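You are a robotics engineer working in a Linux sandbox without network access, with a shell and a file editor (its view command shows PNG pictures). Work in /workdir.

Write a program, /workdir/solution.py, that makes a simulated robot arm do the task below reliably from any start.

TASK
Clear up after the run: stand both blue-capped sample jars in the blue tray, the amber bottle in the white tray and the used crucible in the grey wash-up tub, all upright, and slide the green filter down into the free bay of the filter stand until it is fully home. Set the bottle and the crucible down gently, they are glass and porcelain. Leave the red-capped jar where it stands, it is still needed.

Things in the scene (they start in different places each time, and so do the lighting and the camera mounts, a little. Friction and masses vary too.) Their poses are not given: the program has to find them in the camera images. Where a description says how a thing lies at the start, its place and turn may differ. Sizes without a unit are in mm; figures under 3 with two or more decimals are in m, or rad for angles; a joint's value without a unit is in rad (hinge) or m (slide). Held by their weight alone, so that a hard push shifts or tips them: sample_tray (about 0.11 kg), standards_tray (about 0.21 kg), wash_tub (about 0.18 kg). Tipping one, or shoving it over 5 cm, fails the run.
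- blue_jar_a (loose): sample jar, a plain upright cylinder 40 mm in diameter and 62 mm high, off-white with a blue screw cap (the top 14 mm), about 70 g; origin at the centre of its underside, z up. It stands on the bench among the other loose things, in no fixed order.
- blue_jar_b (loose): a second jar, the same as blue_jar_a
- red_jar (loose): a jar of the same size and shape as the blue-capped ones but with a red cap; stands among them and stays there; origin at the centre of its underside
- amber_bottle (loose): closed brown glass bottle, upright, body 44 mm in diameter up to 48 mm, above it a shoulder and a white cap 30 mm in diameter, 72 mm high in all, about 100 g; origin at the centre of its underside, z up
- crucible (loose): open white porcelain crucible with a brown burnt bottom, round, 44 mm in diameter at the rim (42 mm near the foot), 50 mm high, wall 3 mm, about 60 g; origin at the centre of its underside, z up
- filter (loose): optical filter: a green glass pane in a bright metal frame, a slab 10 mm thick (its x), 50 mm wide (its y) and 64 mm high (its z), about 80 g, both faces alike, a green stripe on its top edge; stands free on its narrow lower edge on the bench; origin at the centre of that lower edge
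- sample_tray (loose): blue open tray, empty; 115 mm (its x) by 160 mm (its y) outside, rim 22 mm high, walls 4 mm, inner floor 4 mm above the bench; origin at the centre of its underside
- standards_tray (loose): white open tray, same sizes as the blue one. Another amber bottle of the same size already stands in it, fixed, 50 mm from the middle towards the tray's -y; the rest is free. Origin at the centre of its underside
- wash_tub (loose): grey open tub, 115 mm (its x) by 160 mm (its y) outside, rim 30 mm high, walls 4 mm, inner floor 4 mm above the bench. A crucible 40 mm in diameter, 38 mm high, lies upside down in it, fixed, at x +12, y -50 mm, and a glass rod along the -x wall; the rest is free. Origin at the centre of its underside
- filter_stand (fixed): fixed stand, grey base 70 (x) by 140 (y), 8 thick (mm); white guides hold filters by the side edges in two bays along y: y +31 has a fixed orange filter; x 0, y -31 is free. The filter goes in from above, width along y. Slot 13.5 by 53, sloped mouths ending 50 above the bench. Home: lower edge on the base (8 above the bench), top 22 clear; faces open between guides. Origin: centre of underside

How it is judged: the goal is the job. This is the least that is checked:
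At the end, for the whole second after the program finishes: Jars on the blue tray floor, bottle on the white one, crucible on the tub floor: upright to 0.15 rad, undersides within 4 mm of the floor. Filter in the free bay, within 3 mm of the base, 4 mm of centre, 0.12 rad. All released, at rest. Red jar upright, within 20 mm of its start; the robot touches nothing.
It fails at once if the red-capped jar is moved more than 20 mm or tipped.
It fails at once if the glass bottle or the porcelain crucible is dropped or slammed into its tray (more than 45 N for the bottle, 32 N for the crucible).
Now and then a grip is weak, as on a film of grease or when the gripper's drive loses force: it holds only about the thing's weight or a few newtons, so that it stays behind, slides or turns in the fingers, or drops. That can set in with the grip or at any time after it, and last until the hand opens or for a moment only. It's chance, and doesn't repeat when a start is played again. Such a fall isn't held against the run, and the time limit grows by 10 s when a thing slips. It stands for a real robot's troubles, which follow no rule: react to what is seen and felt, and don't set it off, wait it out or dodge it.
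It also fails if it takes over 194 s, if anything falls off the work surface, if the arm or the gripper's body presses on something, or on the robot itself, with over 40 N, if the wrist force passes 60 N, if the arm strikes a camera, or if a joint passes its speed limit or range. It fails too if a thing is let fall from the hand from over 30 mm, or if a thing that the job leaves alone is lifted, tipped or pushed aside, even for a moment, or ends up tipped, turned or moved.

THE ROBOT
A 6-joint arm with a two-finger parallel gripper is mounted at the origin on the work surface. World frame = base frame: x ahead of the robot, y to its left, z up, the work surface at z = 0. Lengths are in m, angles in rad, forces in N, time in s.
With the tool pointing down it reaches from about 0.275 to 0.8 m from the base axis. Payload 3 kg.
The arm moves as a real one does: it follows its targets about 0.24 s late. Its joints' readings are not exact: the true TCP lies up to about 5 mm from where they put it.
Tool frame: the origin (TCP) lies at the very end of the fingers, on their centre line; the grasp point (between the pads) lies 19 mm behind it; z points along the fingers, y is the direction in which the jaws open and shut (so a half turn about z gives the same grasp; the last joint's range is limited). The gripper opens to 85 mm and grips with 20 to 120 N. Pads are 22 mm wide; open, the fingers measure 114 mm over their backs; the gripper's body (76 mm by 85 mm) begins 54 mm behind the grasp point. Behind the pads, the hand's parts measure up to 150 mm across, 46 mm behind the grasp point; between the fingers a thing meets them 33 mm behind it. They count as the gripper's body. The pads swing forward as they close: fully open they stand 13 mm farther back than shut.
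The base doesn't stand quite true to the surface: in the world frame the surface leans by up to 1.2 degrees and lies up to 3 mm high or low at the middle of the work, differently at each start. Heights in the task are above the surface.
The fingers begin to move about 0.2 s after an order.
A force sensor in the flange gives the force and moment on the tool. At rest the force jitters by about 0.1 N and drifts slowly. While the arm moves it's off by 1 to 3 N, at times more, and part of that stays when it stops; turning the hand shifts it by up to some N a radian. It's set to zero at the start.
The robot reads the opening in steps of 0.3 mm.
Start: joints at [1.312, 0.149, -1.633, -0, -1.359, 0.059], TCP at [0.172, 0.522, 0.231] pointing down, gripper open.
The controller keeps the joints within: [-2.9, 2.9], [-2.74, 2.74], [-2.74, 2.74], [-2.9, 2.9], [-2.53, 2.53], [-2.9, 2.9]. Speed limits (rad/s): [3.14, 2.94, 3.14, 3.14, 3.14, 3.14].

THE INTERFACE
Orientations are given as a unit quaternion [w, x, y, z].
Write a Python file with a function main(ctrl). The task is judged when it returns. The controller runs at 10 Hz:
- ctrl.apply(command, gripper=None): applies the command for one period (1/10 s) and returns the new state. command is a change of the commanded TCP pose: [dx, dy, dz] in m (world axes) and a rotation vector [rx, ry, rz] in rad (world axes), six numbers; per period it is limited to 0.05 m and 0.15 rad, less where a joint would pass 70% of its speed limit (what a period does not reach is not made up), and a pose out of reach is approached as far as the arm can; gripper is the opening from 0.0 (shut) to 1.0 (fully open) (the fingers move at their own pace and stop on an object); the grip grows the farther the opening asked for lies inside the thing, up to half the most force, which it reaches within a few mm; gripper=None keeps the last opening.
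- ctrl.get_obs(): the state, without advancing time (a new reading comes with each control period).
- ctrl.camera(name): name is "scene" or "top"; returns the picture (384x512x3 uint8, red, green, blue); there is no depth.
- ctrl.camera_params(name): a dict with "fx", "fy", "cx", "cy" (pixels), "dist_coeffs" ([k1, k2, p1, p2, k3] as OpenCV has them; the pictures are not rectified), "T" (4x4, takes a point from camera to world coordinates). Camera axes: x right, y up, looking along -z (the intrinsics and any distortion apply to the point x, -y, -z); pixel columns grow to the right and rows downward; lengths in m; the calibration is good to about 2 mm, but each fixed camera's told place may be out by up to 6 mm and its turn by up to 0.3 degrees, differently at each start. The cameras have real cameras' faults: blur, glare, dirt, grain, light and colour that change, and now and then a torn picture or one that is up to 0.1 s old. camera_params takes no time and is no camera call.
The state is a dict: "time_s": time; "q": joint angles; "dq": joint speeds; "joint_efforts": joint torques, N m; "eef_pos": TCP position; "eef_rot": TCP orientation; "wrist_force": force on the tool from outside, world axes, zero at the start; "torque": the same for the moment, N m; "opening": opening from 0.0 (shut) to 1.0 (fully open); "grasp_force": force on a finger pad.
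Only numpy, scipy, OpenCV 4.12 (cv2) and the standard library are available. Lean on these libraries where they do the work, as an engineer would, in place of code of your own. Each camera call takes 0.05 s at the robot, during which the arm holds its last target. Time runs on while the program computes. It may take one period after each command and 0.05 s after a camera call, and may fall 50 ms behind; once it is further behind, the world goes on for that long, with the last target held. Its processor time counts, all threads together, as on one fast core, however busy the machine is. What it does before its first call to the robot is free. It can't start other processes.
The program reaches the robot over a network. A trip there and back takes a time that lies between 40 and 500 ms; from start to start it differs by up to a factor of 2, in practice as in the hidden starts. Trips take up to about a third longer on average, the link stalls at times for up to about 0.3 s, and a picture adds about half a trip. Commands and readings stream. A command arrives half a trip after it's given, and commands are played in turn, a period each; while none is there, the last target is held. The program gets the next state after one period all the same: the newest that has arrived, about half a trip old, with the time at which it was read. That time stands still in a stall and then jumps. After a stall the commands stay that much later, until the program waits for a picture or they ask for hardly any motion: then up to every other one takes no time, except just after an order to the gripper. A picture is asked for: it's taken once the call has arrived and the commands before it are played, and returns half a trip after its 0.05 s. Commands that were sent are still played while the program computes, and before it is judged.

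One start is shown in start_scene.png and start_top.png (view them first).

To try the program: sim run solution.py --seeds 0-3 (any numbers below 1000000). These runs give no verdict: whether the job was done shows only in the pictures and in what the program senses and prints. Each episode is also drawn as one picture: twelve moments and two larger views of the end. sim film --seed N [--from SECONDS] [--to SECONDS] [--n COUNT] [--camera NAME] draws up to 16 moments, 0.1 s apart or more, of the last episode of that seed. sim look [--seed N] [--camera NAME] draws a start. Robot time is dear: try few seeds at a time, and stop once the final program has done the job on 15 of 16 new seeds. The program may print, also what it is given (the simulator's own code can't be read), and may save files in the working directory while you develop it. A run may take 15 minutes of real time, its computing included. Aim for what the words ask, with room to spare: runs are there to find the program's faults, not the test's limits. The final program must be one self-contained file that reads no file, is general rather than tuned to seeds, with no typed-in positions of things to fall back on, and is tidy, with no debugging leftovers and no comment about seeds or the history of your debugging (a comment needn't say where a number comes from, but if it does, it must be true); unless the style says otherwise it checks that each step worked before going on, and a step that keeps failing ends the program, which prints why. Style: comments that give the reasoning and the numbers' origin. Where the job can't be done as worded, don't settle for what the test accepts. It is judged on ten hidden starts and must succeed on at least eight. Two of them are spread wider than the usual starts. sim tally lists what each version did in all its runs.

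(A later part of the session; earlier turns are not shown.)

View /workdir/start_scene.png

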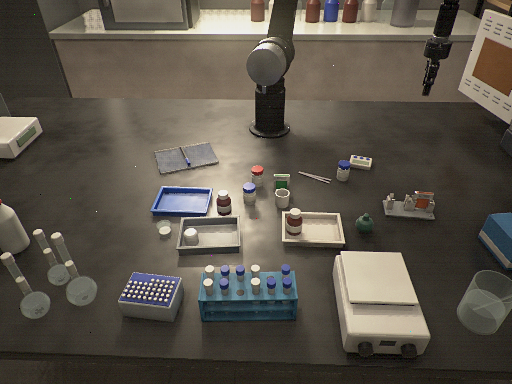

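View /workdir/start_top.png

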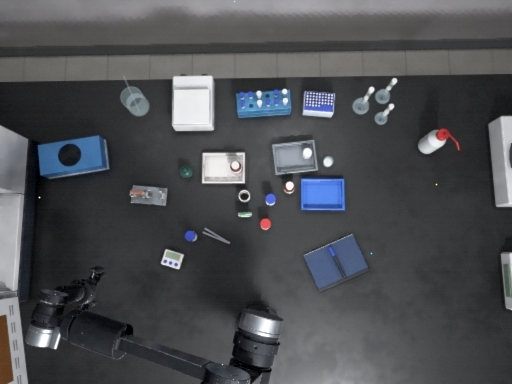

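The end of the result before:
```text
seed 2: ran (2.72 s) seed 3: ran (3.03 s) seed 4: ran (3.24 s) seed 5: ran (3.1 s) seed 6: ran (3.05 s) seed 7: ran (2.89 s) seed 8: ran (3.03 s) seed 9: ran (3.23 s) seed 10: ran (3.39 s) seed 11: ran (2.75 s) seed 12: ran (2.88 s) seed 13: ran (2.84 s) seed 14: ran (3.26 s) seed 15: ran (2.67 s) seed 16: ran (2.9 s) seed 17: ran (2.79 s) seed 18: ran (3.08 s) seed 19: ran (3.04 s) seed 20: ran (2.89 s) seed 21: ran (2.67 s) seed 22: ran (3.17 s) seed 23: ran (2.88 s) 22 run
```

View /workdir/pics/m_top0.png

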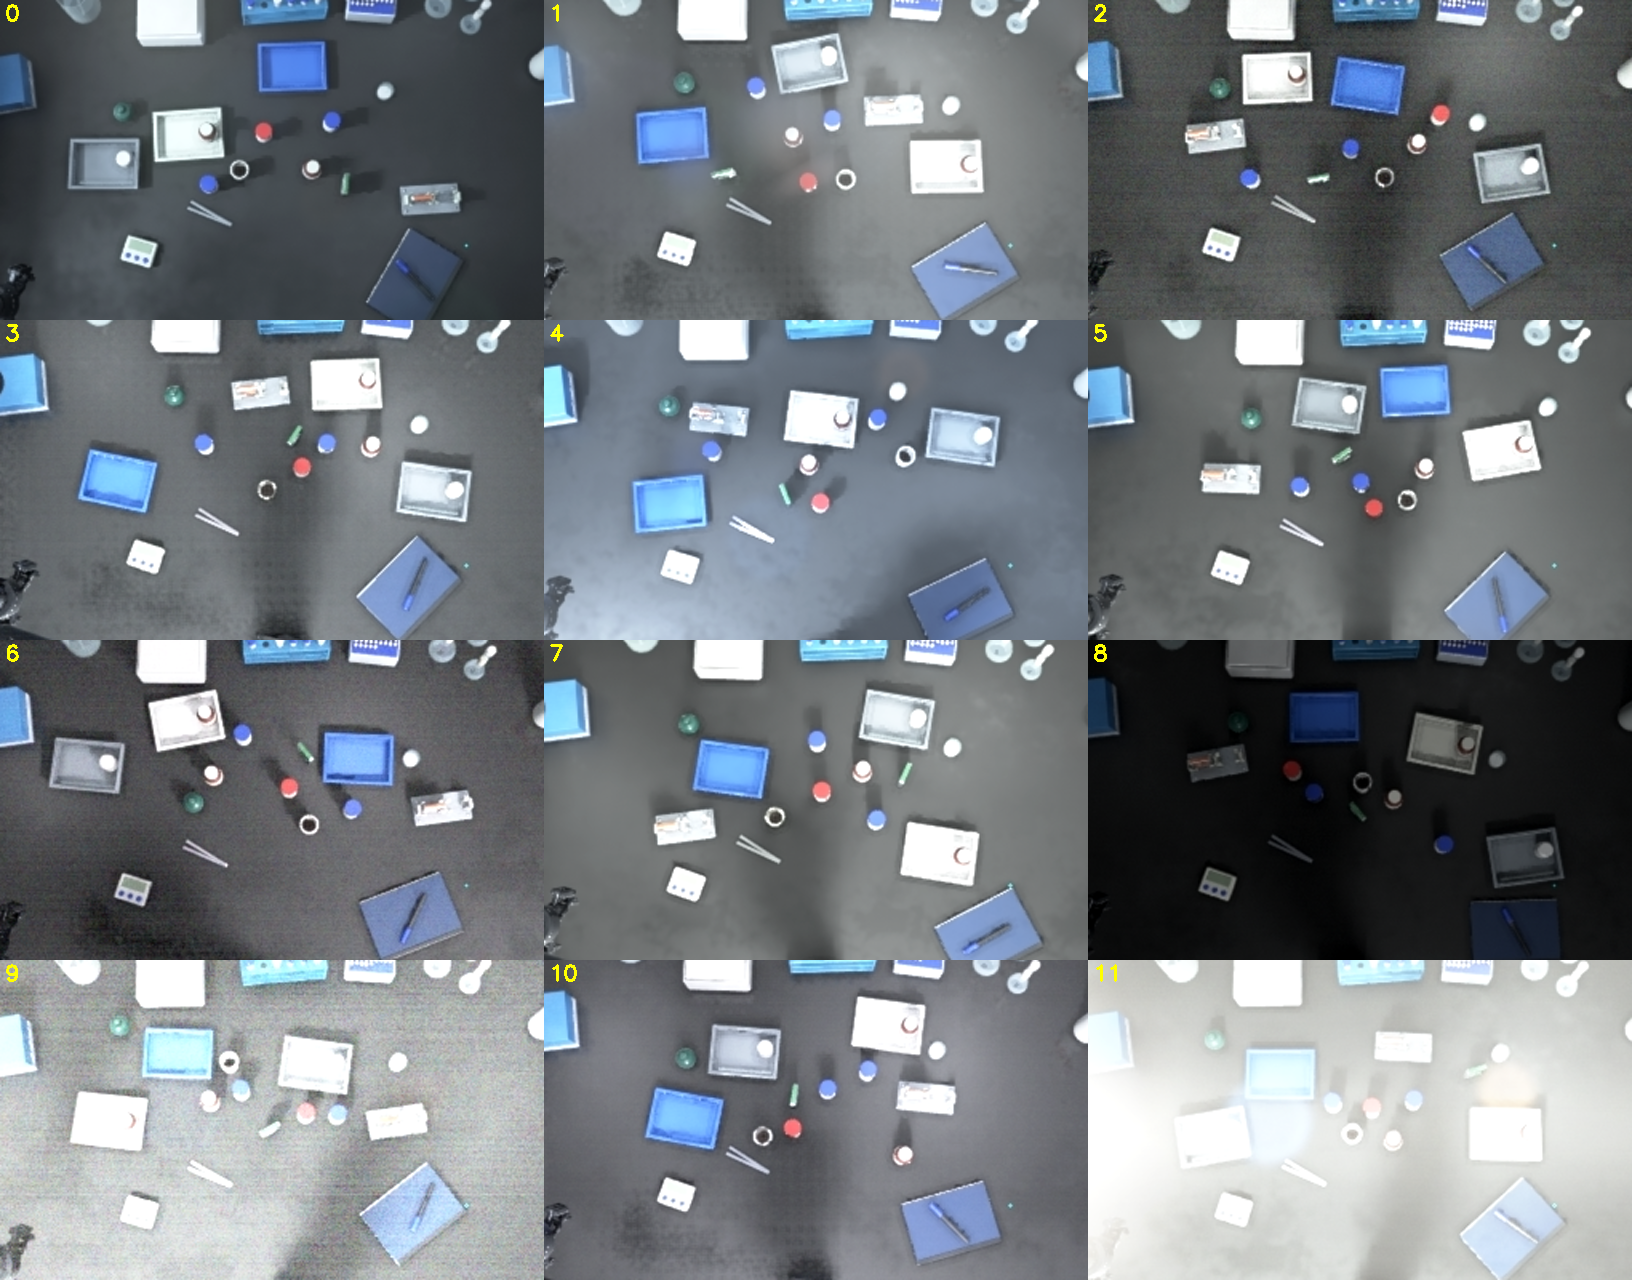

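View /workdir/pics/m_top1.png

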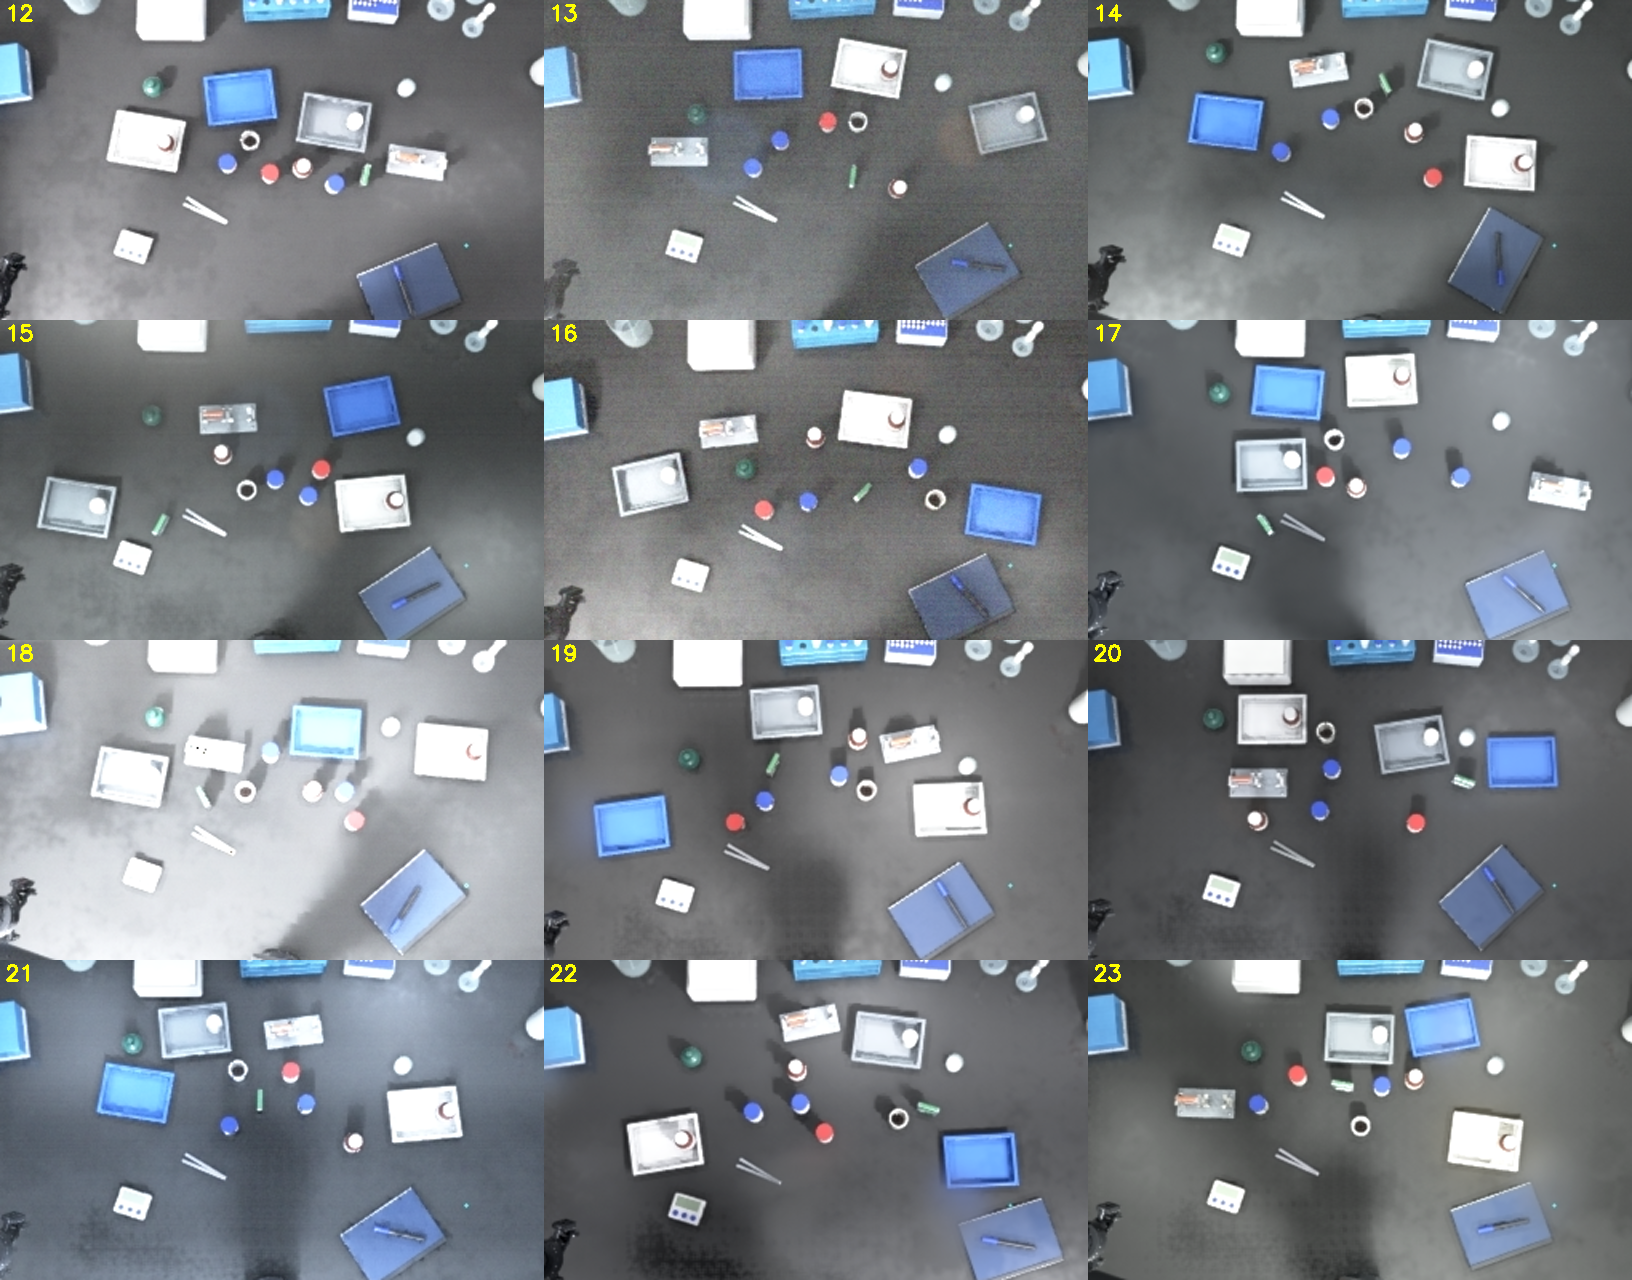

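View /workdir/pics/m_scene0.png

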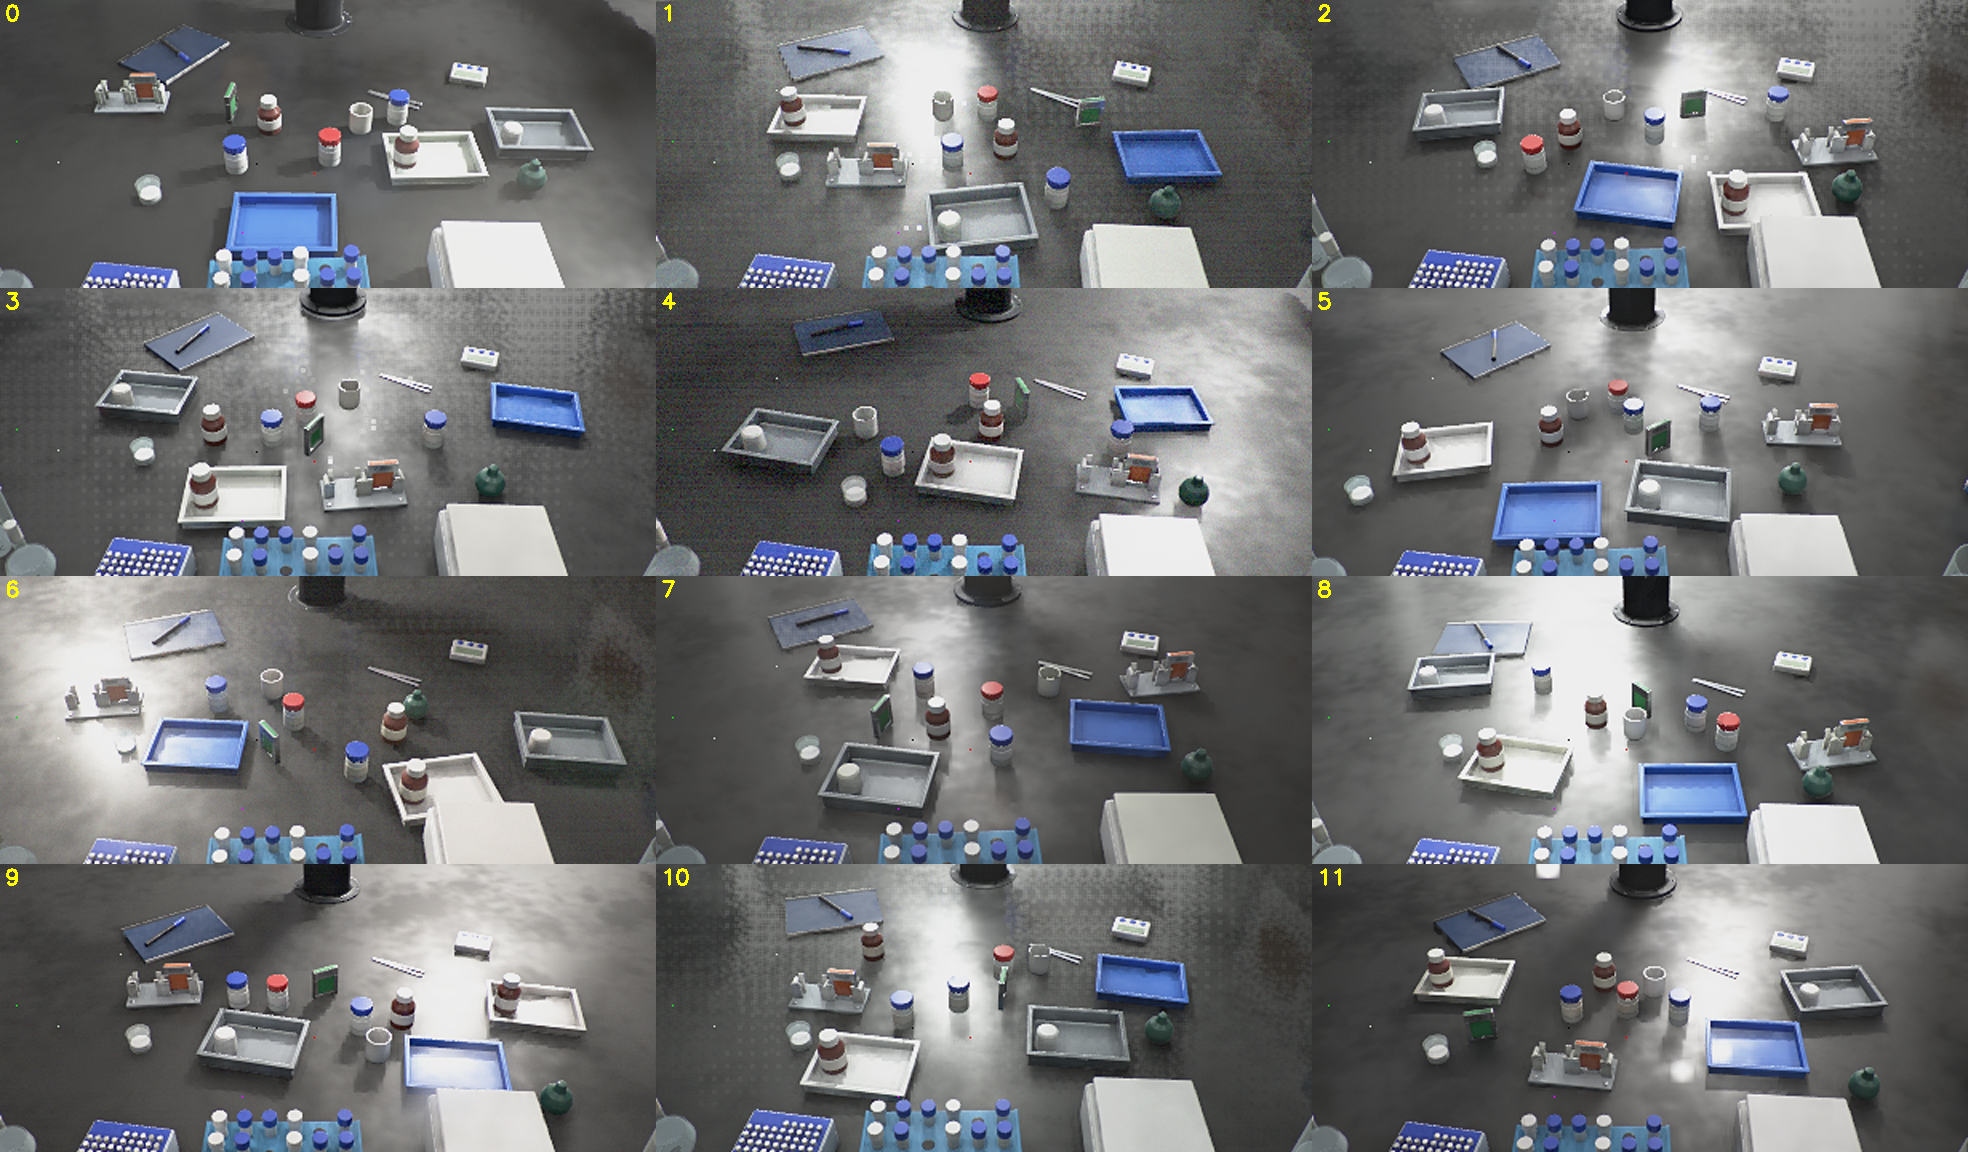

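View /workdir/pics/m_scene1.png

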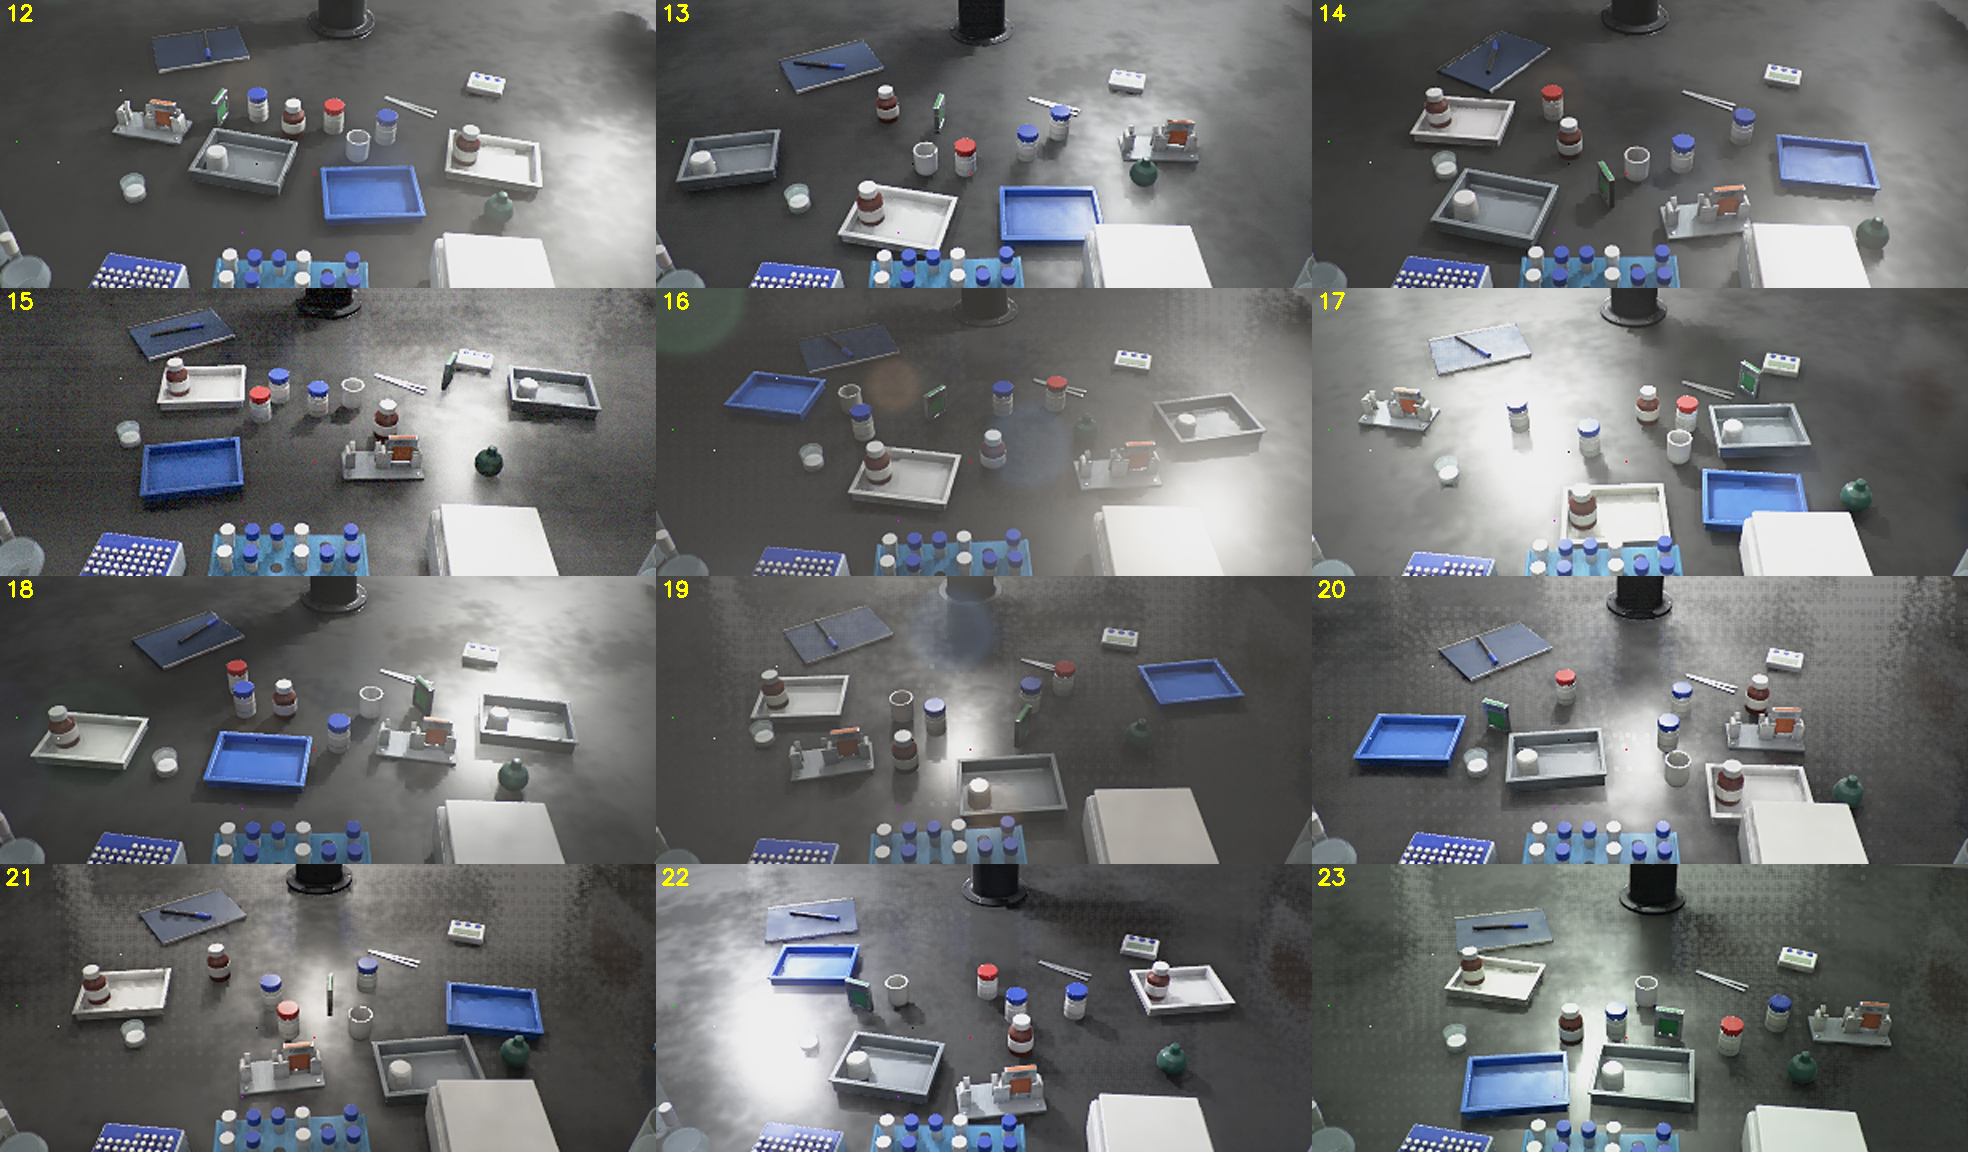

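```bash
cd /workdir; ls pics; sim look --seed 22 --camera foo; sim film --seed 22 --n 1; cat > z.py <<'E'
import pickle,glob,cv2,numpy as np,sys
fs=sorted(glob.glob('data/g_*.pkl'))
L=[]
for i,c,u,v in [(3,'scene',363,484-288),(11,'scene',1573-1312,1064-864),(14,'scene',1705-1312,212),(21,'scene',282,1068-864),(0,'top',430,198),(13,'top',679-544,151),(20,'top',1258-1088,782-640),(15,'top',228,418-320)]:
    d=pickle.load(open(fs[i],'rb'));im=np.mean(d[c],0).astype(np.uint8)[:,:,::-1]
    u=int(u/1.6+(60 if c=='scene' else 80));v=int(v/1.6+(110 if c=='scene' else 100))
    L.append(cv2.resize(im[v-24:v+24,u-34:u+34],None,fx=12,fy=12,interpolation=cv2.INTER_CUBIC))
cv2.imwrite('pics/z.png',np.vstack([np.hstack(L[k:k+2]) for k in (0,2,4)]))
for f in fs:
    d=pickle.load(open(f,'rb'))
    print([ (np.round([im[120:280,120:400].mean() for im in d[c]],1).tolist(), round(float(np.std(d[c][0].astype(float)-d[c][1])/1.41),1)) for c in ('scene','top')], d['top_p']['dist_coeffs'].any(), d['scene_p']['dist_coeffs'].any())
E
python3 z.py
```

View /workdir/pics/z.png

```text
look_1.png
m_scene0.png
m_scene1.png
m_top0.png
m_top1.png
z_0_scene.png
z_0_top.png
z_1_scene.png
z_1_top.png
picture: /workdir/pics/part_0_22.png
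[([110.7, 111.7, 110.7, 112.1], 3.0), ([85.7, 84.3, 85.9, 85.7], 0.7)] False False
[([135.1, 130.3, 133.4, 134.1], 14.7), ([135.6, 137.9, 137.9, 134.2], 0.8)] False False
[([129.2, 129.0, 129.6, 128.5], 2.1), ([96.7, 94.0, 95.0, 83.7], 7.8)] False False
[([133.5, 134.1, 134.6, 133.8], 1.2), ([126.1, 123.1, 126.4, 126.1], 2.5)] False False
[([110.2, 110.4, 110.1, 109.8], 14.7), ([140.1, 140.1, 137.5, 143.6], 0.4)] False False
[([136.3, 137.0, 137.6, 137.7], 2.1), ([121.9, 120.9, 113.5, 121.5], 2.2)] False False
[([124.5, 124.3, 124.4, 124.6], 6.1), ([106.2, 93.4, 106.2, 110.1], 7.9)] False False
[([108.3, 108.0, 108.7, 107.7], 1.2), ([128.0, 112.4, 131.1, 135.4], 4.3)] False False
[([150.4, 150.4, 150.4, 150.5], 0.8), ([20.9, 23.6, 22.4, 21.9], 1.5)] False False
[([131.5, 131.5, 131.4, 131.5], 2.9), ([194.2, 194.8, 194.5, 191.7], 12.0)] False False
[([128.3, 128.0, 127.9, 128.1], 2.2), ([129.1, 128.8, 128.6, 128.4], 2.2)] False False
[([118.7, 118.7, 118.9, 118.9], 1.0), ([219.2, 223.2, 218.0, 223.9], 21.9)] False False
[([107.0, 107.0, 106.9, 107.3], 1.3), ([132.7, 133.7, 133.7, 133.6], 2.5)] False False
[([120.1, 120.2, 120.2, 119.8], 2.7), ([115.4, 130.5, 115.4, 116.0], 7.7)] False False
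[([102.8, 102.0, 102.3, 102.4], 2.1), ([113.8, 109.5, 110.2, 113.9], 1.9)] False False
[([121.1, 118.0, 117.6, 119.7], 13.8), ([117.7, 113.4, 117.5, 109.4], 6.5)] False False
[([108.1, 108.5, 108.7, 108.2], 1.8), ([126.0, 126.6, 136.7, 127.0], 7.2)] False False
[([161.8, 161.2, 162.2, 160.9], 2.4), ([139.1, 123.4, 133.5, 127.9], 6.4)] False False
[([111.8, 112.4, 114.1, 115.1], 2.7), ([196.1, 206.8, 196.1, 206.6], 3.9)] False False
[([102.1, 102.1, 102.2, 102.3], 0.9), ([128.8, 128.3, 129.6, 128.4], 1.5)] False False
[([133.5, 133.6, 133.8, 133.8], 3.2), ([98.4, 91.4, 98.5, 98.9], 1.6)] False False
[([107.8, 107.8, 108.0, 107.8], 1.3), ([128.3, 136.0, 131.1, 128.5], 28.3)] False False
[([120.0, 120.3, 120.0, 120.0], 0.9), ([119.0, 109.9, 109.6, 112.2], 7.2)] False False
[([112.3, 112.2, 112.8, 112.1], 1.8), ([119.9, 119.9, 119.2, 126.1], 0.4)] False False
refused: cameras: scene, top
```

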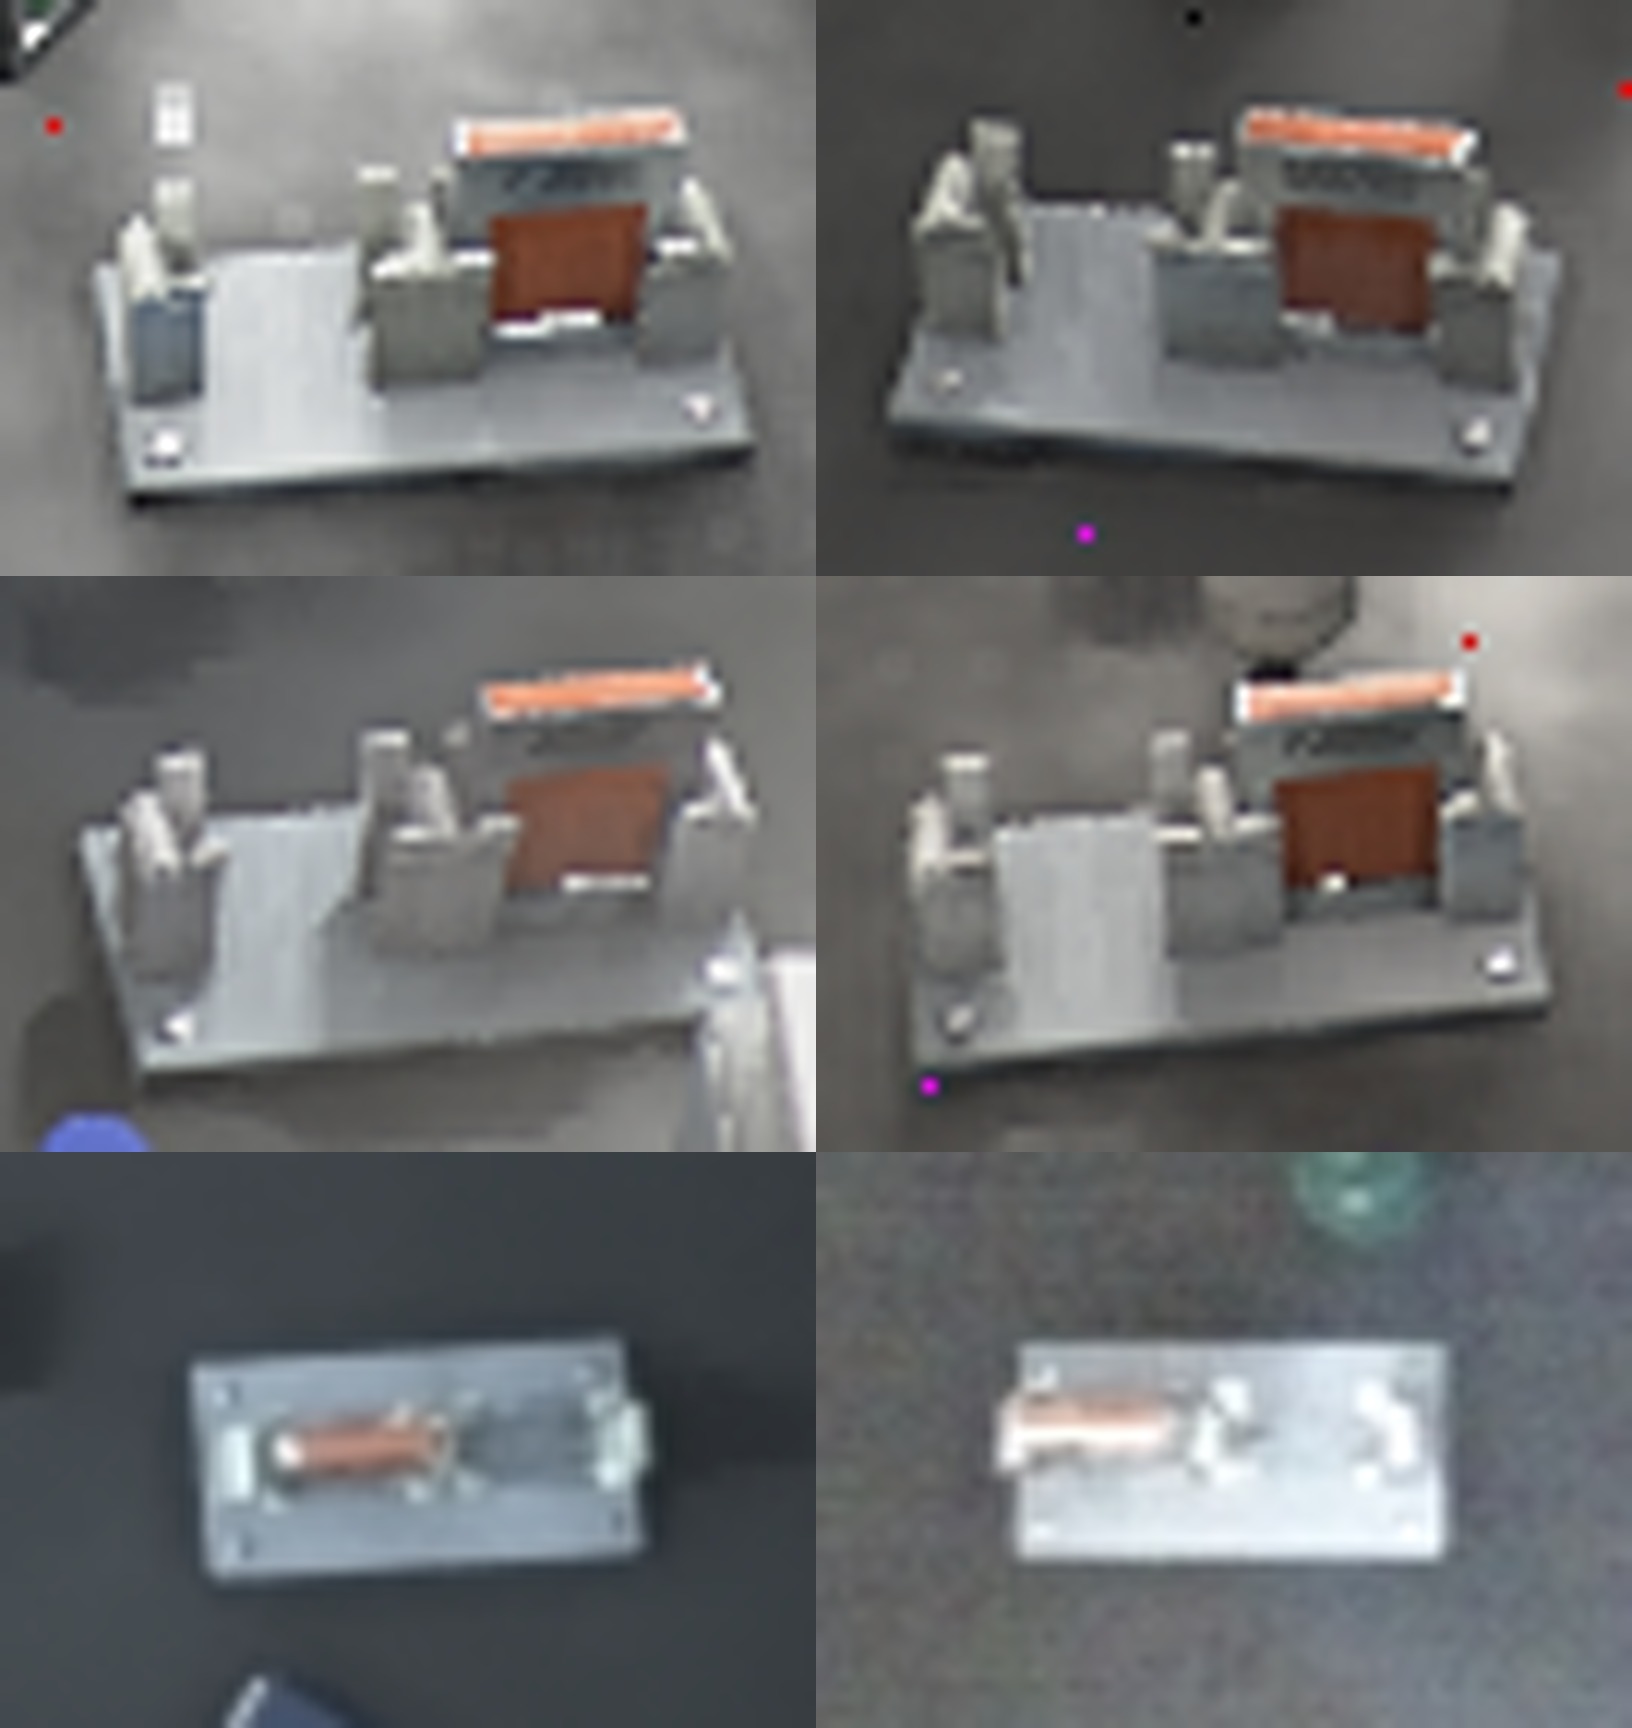

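```bash
cd /workdir; cat > z.py <<'E'
import pickle,glob,cv2,numpy as np,sys
fs=sorted(glob.glob('data/g_*.pkl'))
L=[]
for i,c,u,v in [(23,'scene',1645-1312,1020-864),(14,'scene',1620-1312,175),(11,'scene',1470-1312,1030-864),(2,'scene',1680-1312,112),(23,'top',1360-1088,1095-960),(14,'top',1370-1088,97)]:
    d=pickle.load(open(fs[i],'rb'));im=np.mean(d[c],0).astype(np.uint8)[:,:,::-1]
    u=int(u/1.6+(60 if c=='scene' else 80));v=int(v/1.6+(110 if c=='scene' else 100))
    L.append(cv2.resize(im[v-22:v+22,u-34:u+34],None,fx=12,fy=12,interpolation=cv2.INTER_CUBIC))
cv2.imwrite('pics/z.png',np.vstack([np.hstack(L[k:k+2]) for k in (0,2,4)]))
d=pickle.load(open(fs[21],'rb'));e=pickle.load(open(fs[11],'rb'))
cv2.imwrite('pics/z2.png',np.vstack([np.hstack(d['top'])[:,:,::-1],np.hstack(e['top'])[:,:,::-1]]))
E
python3 z.py
```

View /workdir/pics/z.png

View /workdir/pics/z2.png

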